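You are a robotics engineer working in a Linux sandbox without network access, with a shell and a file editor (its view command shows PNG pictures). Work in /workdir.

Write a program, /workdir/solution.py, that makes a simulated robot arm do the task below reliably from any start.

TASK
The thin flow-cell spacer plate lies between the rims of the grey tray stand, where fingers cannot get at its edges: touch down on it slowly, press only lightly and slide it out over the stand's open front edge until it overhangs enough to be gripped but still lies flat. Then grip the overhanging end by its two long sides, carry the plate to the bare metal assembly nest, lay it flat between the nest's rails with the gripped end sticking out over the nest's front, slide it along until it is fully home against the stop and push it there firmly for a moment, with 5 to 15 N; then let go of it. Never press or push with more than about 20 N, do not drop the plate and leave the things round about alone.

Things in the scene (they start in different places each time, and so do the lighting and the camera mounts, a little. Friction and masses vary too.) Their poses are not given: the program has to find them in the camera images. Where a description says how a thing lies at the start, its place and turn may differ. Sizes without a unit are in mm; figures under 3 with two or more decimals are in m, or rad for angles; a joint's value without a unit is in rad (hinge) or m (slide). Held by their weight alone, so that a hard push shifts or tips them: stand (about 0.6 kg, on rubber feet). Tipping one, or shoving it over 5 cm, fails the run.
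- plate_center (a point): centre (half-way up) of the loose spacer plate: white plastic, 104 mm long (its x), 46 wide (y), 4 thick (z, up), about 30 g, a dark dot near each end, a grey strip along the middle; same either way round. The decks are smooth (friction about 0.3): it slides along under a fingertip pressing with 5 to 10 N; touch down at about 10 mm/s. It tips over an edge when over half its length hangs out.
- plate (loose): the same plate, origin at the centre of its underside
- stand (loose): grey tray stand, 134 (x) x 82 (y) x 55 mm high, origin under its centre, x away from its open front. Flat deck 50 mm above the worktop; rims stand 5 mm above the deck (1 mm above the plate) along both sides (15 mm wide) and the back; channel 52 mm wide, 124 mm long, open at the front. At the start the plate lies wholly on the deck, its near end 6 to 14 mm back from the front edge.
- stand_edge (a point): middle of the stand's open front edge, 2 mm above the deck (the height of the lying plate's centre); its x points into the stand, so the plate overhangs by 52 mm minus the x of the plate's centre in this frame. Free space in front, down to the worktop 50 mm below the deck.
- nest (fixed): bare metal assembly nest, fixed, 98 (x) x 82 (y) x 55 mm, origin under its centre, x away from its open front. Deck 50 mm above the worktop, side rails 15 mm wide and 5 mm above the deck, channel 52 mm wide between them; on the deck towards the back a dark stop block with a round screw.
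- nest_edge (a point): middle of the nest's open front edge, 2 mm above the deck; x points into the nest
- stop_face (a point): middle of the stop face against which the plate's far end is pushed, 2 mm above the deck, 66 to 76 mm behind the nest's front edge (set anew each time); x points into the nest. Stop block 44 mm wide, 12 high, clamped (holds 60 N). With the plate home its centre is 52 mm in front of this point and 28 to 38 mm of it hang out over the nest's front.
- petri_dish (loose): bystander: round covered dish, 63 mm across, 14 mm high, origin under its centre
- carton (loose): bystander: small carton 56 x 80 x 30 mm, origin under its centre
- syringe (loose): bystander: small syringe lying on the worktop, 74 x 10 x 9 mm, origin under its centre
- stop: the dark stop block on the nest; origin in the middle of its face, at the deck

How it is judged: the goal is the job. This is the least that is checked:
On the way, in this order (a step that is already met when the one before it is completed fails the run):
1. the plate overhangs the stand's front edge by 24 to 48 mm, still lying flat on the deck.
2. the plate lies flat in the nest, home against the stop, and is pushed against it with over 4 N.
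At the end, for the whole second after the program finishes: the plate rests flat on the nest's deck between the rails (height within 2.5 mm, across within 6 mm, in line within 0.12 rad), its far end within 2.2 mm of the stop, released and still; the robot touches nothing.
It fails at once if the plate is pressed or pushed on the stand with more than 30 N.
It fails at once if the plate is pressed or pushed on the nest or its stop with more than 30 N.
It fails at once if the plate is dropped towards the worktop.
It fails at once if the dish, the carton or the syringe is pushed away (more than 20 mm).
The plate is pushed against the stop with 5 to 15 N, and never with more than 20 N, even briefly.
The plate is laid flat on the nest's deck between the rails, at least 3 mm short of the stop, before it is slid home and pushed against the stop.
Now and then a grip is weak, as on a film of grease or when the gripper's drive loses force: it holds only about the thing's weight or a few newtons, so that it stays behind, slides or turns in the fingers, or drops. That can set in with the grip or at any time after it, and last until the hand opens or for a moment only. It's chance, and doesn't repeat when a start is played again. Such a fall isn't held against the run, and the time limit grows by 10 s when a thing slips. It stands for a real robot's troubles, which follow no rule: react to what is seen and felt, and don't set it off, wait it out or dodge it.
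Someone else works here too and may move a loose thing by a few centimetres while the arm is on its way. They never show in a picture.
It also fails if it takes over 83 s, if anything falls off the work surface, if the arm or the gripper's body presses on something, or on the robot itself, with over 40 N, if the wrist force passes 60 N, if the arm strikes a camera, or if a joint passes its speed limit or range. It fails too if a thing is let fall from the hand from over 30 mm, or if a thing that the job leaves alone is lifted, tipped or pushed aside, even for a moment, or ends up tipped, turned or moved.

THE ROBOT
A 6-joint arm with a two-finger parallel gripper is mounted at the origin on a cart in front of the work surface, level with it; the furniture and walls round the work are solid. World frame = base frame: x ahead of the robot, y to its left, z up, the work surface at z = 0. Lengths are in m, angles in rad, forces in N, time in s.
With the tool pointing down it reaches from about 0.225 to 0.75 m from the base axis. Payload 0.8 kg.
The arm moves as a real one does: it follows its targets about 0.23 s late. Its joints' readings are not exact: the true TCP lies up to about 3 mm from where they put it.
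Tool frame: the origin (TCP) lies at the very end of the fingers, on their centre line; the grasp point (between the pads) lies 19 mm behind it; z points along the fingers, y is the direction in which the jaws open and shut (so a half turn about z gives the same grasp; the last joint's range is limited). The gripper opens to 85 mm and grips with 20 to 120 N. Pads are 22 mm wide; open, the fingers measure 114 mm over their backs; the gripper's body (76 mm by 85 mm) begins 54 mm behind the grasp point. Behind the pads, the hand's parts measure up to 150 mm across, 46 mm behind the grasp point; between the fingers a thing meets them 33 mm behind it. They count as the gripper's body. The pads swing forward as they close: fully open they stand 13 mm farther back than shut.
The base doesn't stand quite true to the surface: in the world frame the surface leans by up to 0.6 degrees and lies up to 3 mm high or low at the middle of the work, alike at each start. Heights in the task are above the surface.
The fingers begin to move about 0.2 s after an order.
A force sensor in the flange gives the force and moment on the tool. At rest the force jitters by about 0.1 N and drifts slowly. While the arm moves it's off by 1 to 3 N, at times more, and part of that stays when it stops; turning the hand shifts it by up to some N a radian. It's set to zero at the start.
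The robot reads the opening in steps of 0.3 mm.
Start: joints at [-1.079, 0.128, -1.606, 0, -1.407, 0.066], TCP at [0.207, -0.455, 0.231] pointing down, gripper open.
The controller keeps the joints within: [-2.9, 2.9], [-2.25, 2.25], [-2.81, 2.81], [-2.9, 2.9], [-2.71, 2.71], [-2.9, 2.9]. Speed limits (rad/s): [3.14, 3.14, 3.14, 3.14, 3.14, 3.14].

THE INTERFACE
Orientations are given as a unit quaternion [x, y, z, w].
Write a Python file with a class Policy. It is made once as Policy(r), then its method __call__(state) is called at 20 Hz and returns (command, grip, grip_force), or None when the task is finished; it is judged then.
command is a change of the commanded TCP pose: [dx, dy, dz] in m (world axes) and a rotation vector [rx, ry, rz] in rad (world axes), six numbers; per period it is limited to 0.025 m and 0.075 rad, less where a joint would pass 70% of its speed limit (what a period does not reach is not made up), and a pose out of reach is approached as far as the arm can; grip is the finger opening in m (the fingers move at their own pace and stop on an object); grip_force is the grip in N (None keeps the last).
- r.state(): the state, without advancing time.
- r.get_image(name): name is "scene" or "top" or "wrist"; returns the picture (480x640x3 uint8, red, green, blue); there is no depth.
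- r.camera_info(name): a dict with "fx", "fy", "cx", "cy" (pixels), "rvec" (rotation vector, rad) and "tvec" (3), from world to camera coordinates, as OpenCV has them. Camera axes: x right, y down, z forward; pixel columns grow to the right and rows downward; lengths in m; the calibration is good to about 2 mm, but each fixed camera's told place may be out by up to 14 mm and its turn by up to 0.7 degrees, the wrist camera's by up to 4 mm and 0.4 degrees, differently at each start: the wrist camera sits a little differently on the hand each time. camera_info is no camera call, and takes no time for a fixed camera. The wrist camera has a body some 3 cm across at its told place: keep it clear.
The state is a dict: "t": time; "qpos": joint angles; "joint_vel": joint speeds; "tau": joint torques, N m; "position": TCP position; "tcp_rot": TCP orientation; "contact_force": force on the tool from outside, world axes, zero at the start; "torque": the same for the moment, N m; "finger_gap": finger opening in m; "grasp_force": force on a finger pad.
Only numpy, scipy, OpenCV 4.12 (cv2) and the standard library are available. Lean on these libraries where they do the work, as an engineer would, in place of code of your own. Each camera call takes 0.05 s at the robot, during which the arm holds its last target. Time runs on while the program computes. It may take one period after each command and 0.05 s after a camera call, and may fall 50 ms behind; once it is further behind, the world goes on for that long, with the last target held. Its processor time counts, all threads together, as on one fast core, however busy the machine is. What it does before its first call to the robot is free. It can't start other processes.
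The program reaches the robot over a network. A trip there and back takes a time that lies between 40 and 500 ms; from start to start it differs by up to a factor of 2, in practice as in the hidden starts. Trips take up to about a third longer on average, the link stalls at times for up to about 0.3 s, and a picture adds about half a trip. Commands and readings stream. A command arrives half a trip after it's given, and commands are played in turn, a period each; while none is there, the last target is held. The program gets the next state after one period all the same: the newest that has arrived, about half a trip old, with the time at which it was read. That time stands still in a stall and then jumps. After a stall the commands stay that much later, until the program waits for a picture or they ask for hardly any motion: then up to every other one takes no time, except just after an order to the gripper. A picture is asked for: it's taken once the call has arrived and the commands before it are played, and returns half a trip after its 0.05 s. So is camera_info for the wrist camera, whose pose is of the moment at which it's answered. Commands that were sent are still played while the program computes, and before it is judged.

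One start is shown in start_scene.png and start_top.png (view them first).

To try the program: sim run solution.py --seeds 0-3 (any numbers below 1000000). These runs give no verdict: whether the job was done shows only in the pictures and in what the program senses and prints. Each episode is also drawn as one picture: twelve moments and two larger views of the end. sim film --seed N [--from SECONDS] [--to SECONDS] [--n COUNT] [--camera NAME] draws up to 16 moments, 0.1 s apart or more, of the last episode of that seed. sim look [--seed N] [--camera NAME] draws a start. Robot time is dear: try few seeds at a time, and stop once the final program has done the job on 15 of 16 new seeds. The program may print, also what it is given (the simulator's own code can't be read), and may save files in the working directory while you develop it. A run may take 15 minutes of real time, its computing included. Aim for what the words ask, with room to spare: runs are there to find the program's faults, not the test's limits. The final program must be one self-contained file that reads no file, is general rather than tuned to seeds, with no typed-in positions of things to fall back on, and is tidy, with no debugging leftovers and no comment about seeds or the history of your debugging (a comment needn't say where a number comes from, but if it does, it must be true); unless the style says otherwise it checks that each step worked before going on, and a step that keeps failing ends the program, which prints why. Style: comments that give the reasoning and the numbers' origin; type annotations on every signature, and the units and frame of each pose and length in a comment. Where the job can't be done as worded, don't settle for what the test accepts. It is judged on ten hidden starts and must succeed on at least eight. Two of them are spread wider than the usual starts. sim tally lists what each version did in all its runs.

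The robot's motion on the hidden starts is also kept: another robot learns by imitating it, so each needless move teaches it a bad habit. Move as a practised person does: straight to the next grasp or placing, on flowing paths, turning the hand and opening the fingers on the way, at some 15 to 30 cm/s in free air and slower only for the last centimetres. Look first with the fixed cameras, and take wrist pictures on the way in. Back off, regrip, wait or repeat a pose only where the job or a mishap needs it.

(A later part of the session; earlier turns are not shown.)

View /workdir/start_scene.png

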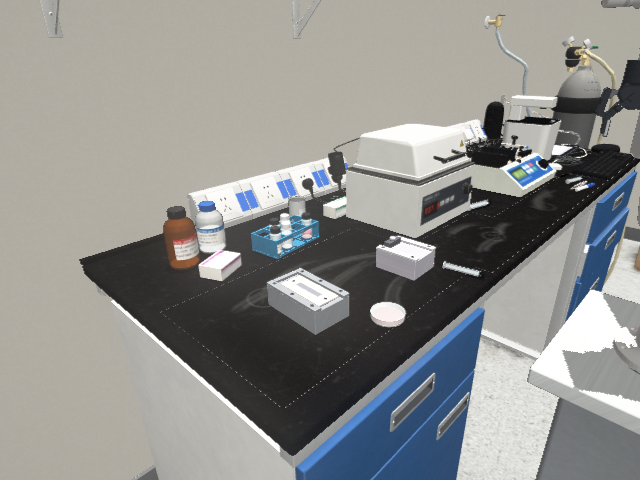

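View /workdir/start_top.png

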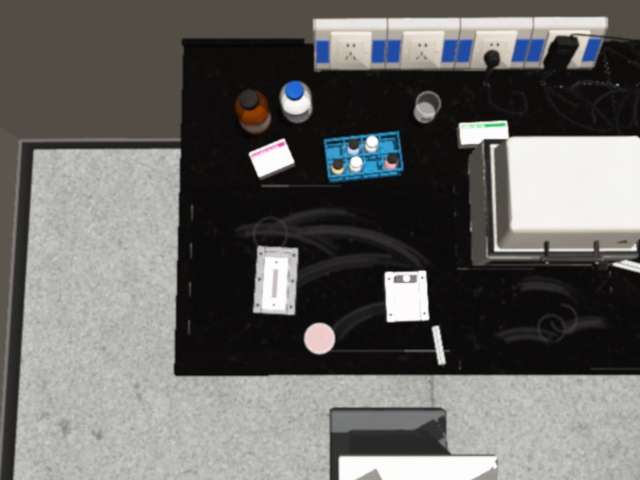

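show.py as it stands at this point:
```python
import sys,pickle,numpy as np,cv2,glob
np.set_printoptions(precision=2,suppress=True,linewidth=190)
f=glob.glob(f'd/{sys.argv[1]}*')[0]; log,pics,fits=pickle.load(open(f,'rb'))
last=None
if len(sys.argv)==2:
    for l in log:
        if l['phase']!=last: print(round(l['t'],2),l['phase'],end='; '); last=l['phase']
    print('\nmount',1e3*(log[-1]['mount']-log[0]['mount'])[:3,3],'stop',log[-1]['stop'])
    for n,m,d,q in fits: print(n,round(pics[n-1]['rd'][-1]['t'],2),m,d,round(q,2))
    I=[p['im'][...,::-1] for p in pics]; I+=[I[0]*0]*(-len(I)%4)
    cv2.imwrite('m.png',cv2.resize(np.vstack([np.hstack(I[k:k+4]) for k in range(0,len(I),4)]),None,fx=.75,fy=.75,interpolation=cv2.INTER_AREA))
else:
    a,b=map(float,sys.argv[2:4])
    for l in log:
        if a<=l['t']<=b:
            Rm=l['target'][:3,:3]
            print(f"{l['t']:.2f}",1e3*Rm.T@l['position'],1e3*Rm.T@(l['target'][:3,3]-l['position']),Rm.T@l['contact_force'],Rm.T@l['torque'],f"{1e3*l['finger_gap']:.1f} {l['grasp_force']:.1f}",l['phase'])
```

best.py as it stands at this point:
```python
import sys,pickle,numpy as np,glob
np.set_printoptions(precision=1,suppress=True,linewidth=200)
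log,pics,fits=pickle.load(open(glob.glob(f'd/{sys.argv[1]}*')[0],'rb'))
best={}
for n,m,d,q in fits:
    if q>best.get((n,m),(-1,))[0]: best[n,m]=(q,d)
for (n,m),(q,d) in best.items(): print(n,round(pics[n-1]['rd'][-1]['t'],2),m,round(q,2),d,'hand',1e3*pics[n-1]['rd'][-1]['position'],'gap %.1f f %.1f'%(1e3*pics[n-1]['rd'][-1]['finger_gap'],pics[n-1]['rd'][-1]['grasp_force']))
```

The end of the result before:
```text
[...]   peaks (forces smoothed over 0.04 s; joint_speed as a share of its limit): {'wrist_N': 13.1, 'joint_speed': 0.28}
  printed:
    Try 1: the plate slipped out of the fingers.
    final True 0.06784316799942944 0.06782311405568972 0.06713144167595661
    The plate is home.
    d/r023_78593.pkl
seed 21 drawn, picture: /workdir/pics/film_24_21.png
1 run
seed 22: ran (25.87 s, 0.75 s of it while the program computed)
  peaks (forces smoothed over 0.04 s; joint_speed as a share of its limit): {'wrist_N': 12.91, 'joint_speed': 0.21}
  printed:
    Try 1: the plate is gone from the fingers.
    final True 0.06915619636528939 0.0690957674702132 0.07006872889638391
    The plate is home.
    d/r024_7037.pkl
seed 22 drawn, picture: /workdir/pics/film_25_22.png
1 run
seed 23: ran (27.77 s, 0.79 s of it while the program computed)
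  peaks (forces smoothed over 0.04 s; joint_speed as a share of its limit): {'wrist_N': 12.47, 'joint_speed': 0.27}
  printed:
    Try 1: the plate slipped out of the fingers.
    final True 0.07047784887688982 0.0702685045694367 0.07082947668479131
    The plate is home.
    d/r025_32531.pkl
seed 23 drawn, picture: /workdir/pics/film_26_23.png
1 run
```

```bash
cd /workdir; for r in r023 r024 r025; do python3 show.py $r | head -1; python3 best.py $r | tail -n +10; cp m.png m_$r.png; done; python3 show.py r023 9.8 11.5;  python3 show.py r024 10.0 12; python3 -c "
import cv2,numpy as np
cv2.imwrite('m.png',np.vstack([cv2.imread(f'm_r02{k}.png')[360:720] for k in (3,4,5)]))"
```

View /workdir/m.png

```text
0.03 approach_stand/glide; 3.41 approach_stand/arrive; 4.12 slide_out/hover_over_plate/arrive; 5.08 slide_out/touch_plate/glide; 5.39 slide_out/touch_plate/touch_down; 6.58 slide_out/drag; 8.09 slide_out/drag/glide; 8.24 slide_out/arrive; 8.99 grip/arrive; 9.73 grip/fingers; 10.28 carry/arrive; 10.68 carry/glide; 11.5 recover/halt; 11.8 recover/fingers; 12.2 recover/search_for_plate/come_over/glide; 12.3 recover/search_for_plate/come_over/arrive; 13.15 recover/make_room/come_over/arrive; 15.64 recover/make_room/touch_plate/glide; 16.44 recover/make_room/touch_plate/touch_down; 18.59 recover/make_room/drag; 20.03 recover/make_room/drag/glide; 20.19 recover/make_room/come_over/glide; 20.54 recover/make_room/come_over/arrive; 20.94 recover/come_over/arrive; 22.99 recover/inspect/arrive; 24.04 grip/arrive; 24.86 grip/fingers; 25.41 carry/arrive; 26.26 carry/glide; 26.96 carry/arrive; 28.48 lay/arrive; 29.03 lay/glide; 29.18 lay/touch_down; 30.43 lay; 30.48 push_home; 32.63 let_go/fingers; 33.03 let_go/arrive; 33.58 ; 
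5 10.85 plate 0.88 [541.5 322.6  69.   -9.7   0.5  -0.5] hand [500.  330.9  68.4] gap 44.4 f 40.9
6 13.32 plate 0.7 [537.1 254.8  10.5 -11.6  -3.4   0.6] hand [505.7 253.8 201.2] gap 66.0 f 0.0
6 13.32 nest 0.6 [529.4  33.9   3.7 -10.6   0.    0. ] hand [505.7 253.8 201.2] gap 66.0 f 0.0
7 24.21 plate 1.0 [528.2 210.5   3.8 -11.7  -0.3  -0.6] hand [485.6 216.2  31.5] gap 66.0 f 0.0
8 26.42 plate 0.86 [528.5 210.4  72.8 -11.2   0.4  -0.9] hand [486.8 219.1  78.1] gap 43.1 f 40.6
9 27.12 plate 0.91 [514.2 147.2  83.6 -10.6   0.   -0. ] hand [467.6 133.7  84. ] gap 43.1 f 40.6
10 27.93 plate 0.86 [490.   43.4  74.3 -10.5   0.7  -0.3] hand [447.9  50.6  74.6] gap 43.1 f 40.6
10 27.93 nest 0.46 [513.    9.8   3.7 -10.5   0.   -0. ] hand [447.9  50.6  74.6] gap 43.1 f 40.6
11 28.63 plate 0.87 [474.5  19.2  73.8 -10.4   1.   -0.6] hand [432.   26.1  74.6] gap 43.1 f 40.6
11 28.63 nest 0.9 [512.9  10.2   4.1 -10.4  -0.   -0. ] hand [432.   26.1  74.6] gap 43.1 f 40.6
12 33.76 nest 0.96 [512.9  10.1   4.8 -10.5  -0.   -0. ] hand [439.2  23.8 114. ] gap 66.0 f 0.0
12 33.76 plate 0.93 [480.2  15.6  54.7 -10.5   0.   -0. ] hand [439.2  23.8 114. ] gap 66.0 f 0.0
0.03 approach_stand/glide; 2.42 approach_stand/arrive; 3.17 slide_out/hover_over_plate/arrive; 4.14 slide_out/touch_plate/glide; 4.45 slide_out/touch_plate/touch_down; 5.6 slide_out/drag; 7.2 slide_out/drag/glide; 7.25 slide_out/arrive; 8.15 grip/arrive; 9.11 grip/fingers; 9.65 carry/arrive; 10.06 carry/glide; 11.03 recover/halt; 11.43 recover/glide; 11.58 recover/fingers; 12.28 recover/search_for_plate/come_over/arrive; 13.18 recover/come_over/arrive; 14.46 recover/inspect/arrive; 15.51 grip/arrive; 16.32 grip/fingers; 16.88 carry/arrive; 17.73 carry/glide; 18.18 carry/arrive; 19.12 lay/arrive; 19.78 lay/glide; 19.93 lay/touch_down; 21.18 lay; 21.23 push_home; 23.33 let_go/fingers; 23.73 let_go/arrive; 24.28 ; 
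5 10.22 plate 0.91 [545.8  63.6  71.5   5.4  -0.   -0. ] hand [503.8  59.9  69.7] gap 44.4 f 40.8
6 11.21 plate 0.13 [541.5 201.4  65.2  10.1  21.7   2.8] hand [503.3 217.7  76.8] gap 34.2 f 0.0
7 13.34 plate 1.0 [545.6 177.8   7.3   8.6  -1.1   0.8] hand [526.3 173.7 201.5] gap 66.0 f 0.0
7 13.34 nest 1.0 [581.5 313.6   3.6  10.5  -0.   -0. ] hand [526.3 173.7 201.5] gap 66.0 f 0.0
8 15.68 plate 1.0 [544.4 177.8   4.1   8.6  -0.7  -0. ] hand [503.4 171.1  30.1] gap 66.0 f 0.0
9 17.88 plate 0.92 [544.6 177.7  72.8   9.   -0.1   0. ] hand [502.4 171.3  78.2] gap 43.4 f 40.7
10 18.43 plate 0.92 [544.6 203.7  84.5  10.4  -0.3   0.1] hand [502.7 214.3  84. ] gap 43.4 f 40.7
11 19.33 plate 0.8 [544.1 305.2  74.1  10.6   0.1   0. ] hand [502.2 297.7  74.4] gap 43.4 f 40.7
11 19.33 nest 0.9 [582.9 314.4   3.2  10.5  -0.    0. ] hand [502.2 297.7  74.4] gap 43.4 f 40.7
12 24.46 nest 0.98 [583.2 313.9   4.1  10.5  -0.   -0. ] hand [510.4 301.  113.6] gap 66.0 f 0.0
12 24.46 plate 0.79 [551.9 308.2  54.1  10.5  -0.    0.2] hand [510.4 301.  113.6] gap 66.0 f 0.0
0.03 approach_stand/glide; 3.17 approach_stand/arrive; 3.82 slide_out/hover_over_plate/arrive; 4.68 slide_out/touch_plate/glide; 4.96 slide_out/touch_plate/touch_down; 6.27 slide_out/drag; 7.82 slide_out/drag/glide; 7.96 slide_out/arrive; 8.67 grip/arrive; 9.36 grip/fingers; 9.91 carry/arrive; 10.26 carry/glide; 10.93 recover/halt; 11.18 recover/fingers; 11.68 recover/search_for_plate/come_over/glide; 11.78 recover/search_for_plate/come_over/arrive; 12.58 recover/come_over/arrive; 13.82 recover/inspect/arrive; 14.38 slide_out/hover_over_plate/arrive; 15.26 slide_out/touch_plate/glide; 15.52 slide_out/touch_plate/touch_down; 16.77 slide_out/drag; 17.73 slide_out/drag/glide; 17.88 slide_out/arrive; 18.57 grip/arrive; 19.26 grip/fingers; 19.8 carry/arrive; 20.1 carry/glide; 20.73 carry/arrive; 21.5 lay/arrive; 22.07 lay/glide; 22.23 lay/touch_down; 23.27 lay; 23.32 push_home; 25.27 let_go/fingers; 25.68 let_go/arrive; 26.23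 ; 
5 10.38 plate 0.91 [456.  313.   64.9 -11.5   0.8   0.7] hand [413.8 322.5  63.9] gap 44.4 f 40.8
6 12.71 plate 1.0 [473.3 273.3  61.3  -9.3  -0.7  -0.2] hand [458.6 268.3 199.2] gap 66.0 f 0.0
6 12.71 nest 0.88 [573.5 128.6   8.3  -7.5   0.   -0. ] hand [458.6 268.3 199.2] gap 66.0 f 0.0
7 14.49 plate 1.0 [473.4 273.7  58.8  -9.3  -0.1  -0. ] hand [431.  280.   84.3] gap 66.0 f 0.0
7 14.49 stand 0.47 [505.2 305.5   3.1 -10.6  -0.    0. ] hand [431.  280.   84.3] gap 66.0 f 0.0
8 15.38 stand 0.69 [505.3 305.1   3.  -10.6   0.   -0. ] hand [482.1 271.8  75.6] gap 0.0 f 0.0
9 18.7 stand 0.47 [504.9 305.8   2.9 -10.6   0.    0. ] hand [408.6 284.4  81.4] gap 66.0 f 0.0
9 18.7 plate 1.0 [449.6 278.1  58.8  -9.3   0.1   0.4] hand [408.6 284.4  81.4] gap 66.0 f 0.0
10 20.23 plate 0.91 [448.6 276.6  65.6  -9.2   0.4  -0.1] hand [406.9 284.4  64.1] gap 44.4 f 40.8
11 20.86 plate 0.88 [480.4 229.3  85.3  -7.6   0.2  -0.3] hand [446.6 220.5  78.3] gap 44.4 f 40.8
12 21.62 plate 0.79 [534.9 136.1  78.8  -7.5   0.8   0.3] hand [492.8 140.8  71.1] gap 44.4 f 40.8
12 21.62 nest 0.85 [573.1 125.5   3.6  -7.6   0.   -0. ] hand [492.8 140.8  71.1] gap 44.4 f 40.8
13 26.37 nest 0.97 [572.8 125.5   2.9  -7.6   0.   -0. ] hand [500.8 135.2 103.9] gap 66.0 f 0.0
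13 26.37 plate 1.0 [542.6 129.1  53.   -7.5   1.    0.9] hand [500.8 135.2 103.9] gap 66.0 f 0.0
9.83 [432.7  413.52  48.65] [ 1.03  0.24 -5.15] [-0.27  0.4  -0.52] [ 0.   -0.01 -0.  ] 66.0 0.0 grip/fingers
9.88 [432.92 413.55  47.03] [ 0.81  0.21 -3.52] [-0.41  0.79 -0.61] [-0.    0.01  0.  ] 66.0 0.0 grip/fingers
9.93 [433.21 413.59  46.07] [ 0.52  0.16 -2.57] [ 0.1   0.47 -0.39] [ 0.01  0.01 -0.  ] 66.0 0.0 grip/fingers
9.98 [433.48 413.67  45.57] [ 0.25  0.08 -2.06] [-0.05  0.83  0.  ] [ 0.   -0.02 -0.02] 66.0 0.0 grip/fingers
10.03 [433.61 413.68  45.25] [ 0.12  0.08 -1.74] [-0.3   1.33  0.3 ] [ 0.01  0.   -0.01] 65.5 0.0 grip/fingers
10.08 [433.77 413.72  45.02] [-0.04  0.03 -1.51] [-0.48  0.99  0.5 ] [-0.01  0.01 -0.02] 57.9 0.0 grip/fingers
10.13 [433.84 413.68  44.83] [-0.11  0.07 -1.33] [-0.83  0.57  0.47] [ 0.    0.   -0.01] 50.5 0.0 grip/fingers
10.18 [433.89 413.7   44.77] [-0.16  0.06 -1.26] [-1.37  0.27  3.63] [-0.09  0.12 -0.02] 44.4 40.2 grip/fingers
10.23 [433.87 413.68  44.74] [-0.14  0.08 -1.24] [-1.29  0.83  3.37] [-0.07  0.08 -0.01] 44.4 40.3 grip/fingers
10.28 [433.88 413.7   44.76] [-0.15  0.05  1.74] [-1.6   0.61  3.39] [-0.05  0.09 -0.02] 44.4 40.3 carry/arrive
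10.33 [433.88 413.69  44.75] [-0.15  0.06  7.75] [-1.63  0.37  3.44] [-0.09  0.12 -0.03] 44.4 40.3 carry/arrive
10.38 [433.89 413.68  44.74] [-0.16  0.07 13.76] [-1.61  0.22  3.28] [-0.11  0.11 -0.03] 44.4 40.3 carry/arrive
10.43 [433.87 413.71  44.69] [-0.14  0.05 19.82] [-1.66  0.36  3.66] [-0.11  0.14 -0.03] 44.4 40.3 carry/arrive
10.48 [433.89 413.7   44.7 ] [-0.16  0.05 24.57] [-1.72  0.17  3.9 ] [-0.1   0.14 -0.03] 44.4 40.3 carry/arrive
10.53 [433.8  413.55  44.97] [-0.07  0.21 27.57] [0.1  1.02 0.93] [ 0.07 -0.05 -0.01] 44.4 40.6 carry/arrive
10.58 [433.33 413.04  46.37] [ 0.4   0.72 27.19] [-0.44  2.96 -1.76] [0.31 0.01 0.04] 44.4 40.8 carry/arrive
10.63 [433.02 412.7   49.53] [ 0.71  1.05 24.03] [-0.48  2.29 -0.98] [0.29 0.03 0.04] 44.4 40.8 carry/arrive
10.68 [427.84 417.91  52.82] [ 0.63 -1.76 20.35] [-0.39  0.36 -0.15] [-0.03  0.   -0.01] 44.4 40.9 carry/glide
10.90 [423.78 424.41  69.64] [-0.67 -8.89  3.15] [-0.43  0.33 -0.35] [-0.   -0.01 -0.  ] 44.4 40.9 carry/glide
10.95 [422.35 425.72  70.78] [ -0.78 -17.82   1.97] [-0.66  0.65 -0.37] [-0.01 -0.03  0.  ] 44.4 40.9 carry/glide
11.00 [422.23 425.56  71.47] [ -0.94 -29.67   1.37] [-1.45  0.27 -0.46] [-0.  0.  0.] 44.4 40.9 carry/glide
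11.05 [422.34 425.33  72.11] [ -1.35 -42.93   0.83] [-1.18  1.06 -0.28] [ 0.02  0.   -0.01] 44.4 40.9 carry/glide
11.10 [422.36 424.06  72.77] [ -1.68 -55.16   0.27] [-0.53  1.15 -0.17] [ 0.05 -0.01  0.  ] 44.4 40.9 carry/glide
11.15 [422.18 420.89  73.06] [ -1.81 -65.48   0.09] [-0.3   1.64 -1.39] [ 0.04  0.   -0.01] 44.4 40.9 carry/glide
11.19 [422.05 416.65  73.08] [ -1.99 -74.74   0.16] [-0.15  1.67 -0.92] [ 0.05  0.02 -0.02] 44.4 40.9 carry/glide
11.25 [421.87 408.06  73.15] [ -2.12 -79.64   0.2 ] [-0.33  1.28 -0.22] [ 0.04  0.02 -0.01] 44.4 40.9 carry/glide
11.30 [421.72 398.68  73.33] [ -2.28 -83.76   0.12] [ 0.37  0.98 -1.62] [ 0.03  0.   -0.02] 45.8 6.9 carry/glide
11.35 [421.68 387.99  73.61] [ -2.55 -86.57  -0.06] [ 0.16  1.6  -0.39] [ 0.01 -0.01 -0.03] 46.0 0.1 carry/glide
11.40 [421.67 376.37  73.96] [ -2.84 -88.44  -0.31] [-0.87  1.52  0.06] [-0.   -0.   -0.02] 46.0 0.0 carry/glide
11.45 [421.56 364.08  74.22] [ -3.05 -89.64  -0.48] [-1.18  1.03 -1.07] [ 0.   -0.01  0.02] 46.0 0.0 carry/glide
11.50 [421.47 351.35  74.45] [ -2.38 -61.93  -0.57] [-2.73  1.43 -1.25] [ 0.01 -0.02 -0.02] 46.0 0.0 recover/halt
10.01 [504.92  15.36  51.31] [ 1.73  0.4  22.99] [ 1.57 -1.12 -0.91] [-0.01  0.01 -0.07] 44.4 40.8 carry/arrive
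10.06 [505.53   9.09  55.82] [ 1.59  3.33 18.29] [ 2.02 -0.96 -0.31] [-0.01 -0.01 -0.05] 44.4 40.8 carry/glide
10.28 [507.42  -2.8   71.14] [0.6  9.14 2.59] [ 1.24 -1.01 -0.45] [-0.02 -0.01 -0.04] 44.4 40.8 carry/glide
10.33 [507.19 -11.97  71.84] [ 2.1  18.06  1.62] [ 0.79 -1.37 -0.  ] [-0.01 -0.01 -0.05] 44.4 40.8 carry/glide
10.38 [506.84 -18.09  72.17] [ 4.26 29.9   1.15] [ 1.58 -1.34 -1.07] [-0.03 -0.01 -0.06] 44.4 40.8 carry/glide
10.43 [506.77 -19.15  72.53] [ 6.36 43.03  0.84] [ 1.22 -1.09 -0.99] [-0.08  0.01 -0.06] 44.4 40.8 carry/glide
10.48 [506.92 -17.87  72.81] [ 8.2  55.1   0.64] [ 1.09 -1.31 -0.71] [-0.07 -0.01 -0.04] 44.4 40.8 carry/glide
10.53 [507.44 -14.86  73.23] [ 9.67 65.44  0.31] [ 0.19 -2.45 -0.67] [-0.1   0.01 -0.06] 44.4 40.8 carry/glide
10.57 [508.23 -10.72  73.73] [10.87 74.65 -0.11] [-0.28 -2.09 -0.36] [-0.08  0.   -0.06] 44.4 40.8 carry/glide
10.63 [509.79  -2.4   74.24] [11.31 79.68 -0.53] [ 0.54 -1.52 -0.55] [-0.08  0.01 -0.04] 44.4 40.8 carry/glide
10.68 [511.27   6.46  74.43] [11.81 84.18 -0.64] [ 1.32 -0.39 -0.85] [-0.05 -0.01 -0.06] 44.4 40.8 carry/glide
10.72 [512.63  14.82  74.51] [12.45 89.17 -0.64] [ 1.07 -2.26  0.18] [-0.04 -0.   -0.06] 44.4 40.8 carry/glide
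10.78 [514.66  27.69  74.6 ] [12.41 89.65 -0.65] [-0.12 -1.97  1.03] [-0.04 -0.01 -0.08] 44.4 40.8 carry/glide
10.82 [516.22  37.54  74.68] [12.85 93.15 -0.65] [ 0.74 -1.4   0.34] [-0.03 -0.01 -0.05] 44.4 40.8 carry/glide
10.88 [518.15  49.87  74.8 ] [12.91 94.17 -0.68] [ 0.14 -1.15 -0.5 ] [-0.06 -0.01 -0.07] 45.0 24.4 carry/glide
10.93 [520.47  64.69  74.93] [12.58 92.7  -0.72] [ 0.82 -2.32 -1.13] [-0.03 -0.04 -0.07] 46.0 0.0 carry/glide
10.97 [522.14  75.48  75.03] [12.77 94.4  -0.75] [ 0.04 -0.9  -0.62] [-0.03 -0.03 -0.05] 46.0 0.0 carry/glide
11.03 [524.15  88.59  75.19] [ 9.12 66.39 -0.35] [ 0.69 -0.33 -0.29] [-0.02 -0.04 -0.05] 46.0 0.0 recover/halt
11.33 [533.75 157.95  75.34] [ -2.12 -17.88   0.06] [ 0.71 -0.2   0.31] [ 0.05 -0.03 -0.05] 15.3 0.0 recover/halt
11.38 [534.04 162.05  75.2 ] [ -2.8  -25.43   0.33] [ 1.64 -0.17  0.18] [ 0.02 -0.04 -0.05] 7.9 0.0 recover/halt
11.43 [534.21 164.14  75.11] [ -2.96 -27.52   3.42] [ 1.44  0.06 -0.03] [ 0.05 -0.02 -0.05] 1.6 0.0 recover/glide
11.48 [534.31 164.17  75.12] [ -3.04 -27.55   8.88] [ 2.02  0.6  -0.24] [ 0.09 -0.05 -0.05] 0.0 0.0 recover/glide
11.53 [533.91 160.55  75.19] [ -2.63 -23.93  12.85] [ 1.43 -0.11 -1.39] [ 0.07 -0.04 -0.04] 0.0 0.0 recover/glide
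11.58 [533.16 154.59  75.37] [ -1.88 -17.97  12.67] [ 1.59 -0.46 -1.2 ] [-0.   -0.02 -0.06] 0.0 0.0 recover/fingers
11.63 [532.5  148.7   75.96] [ -1.22 -12.08  12.08] [ 0.43 -1.39 -0.4 ] [-0.04 -0.02 -0.04] 0.0 0.0 recover/fingers
11.68 [532.31 144.26  77.48] [-1.04 -7.64 10.56] [ 1.67 -1.11 -0.14] [-0.04 -0.03 -0.04] 0.0 0.0 recover/fingers
11.73 [532.16 141.17  80.01] [-0.88 -4.55  8.03] [ 1.24 -0.95 -0.9 ] [-0.06  0.   -0.05] 0.0 0.0 recover/fingers
11.78 [532.05 139.16  82.76] [-0.77 -2.55  5.28] [ 1.82 -1.07  0.2 ] [-0.03 -0.03 -0.04] 0.0 0.0 recover/fingers
11.83 [531.98 137.99  84.81] [-0.7  -1.37  3.23] [ 1.94 -1.37  0.38] [-0.02 -0.02 -0.06] 0.0 0.0 recover/fingers
11.88 [531.87 137.4   85.97] [-0.59 -0.78  2.07] [ 1.26 -1.19  0.06] [-0.04 -0.01 -0.04] 1.3 0.0 recover/fingers
11.93 [531.66 136.9   86.97] [-0.38 -0.28  1.07] [ 0.52 -0.39  0.13] [-0.01 -0.   -0.03] 9.5 0.0 recover/fingers
11.97 [531.5  136.7   87.36] [-0.23 -0.08  0.68] [ 0.52 -0.81  0.27] [-0.01 -0.01 -0.02] 15.8 0.0 recover/fingers
```

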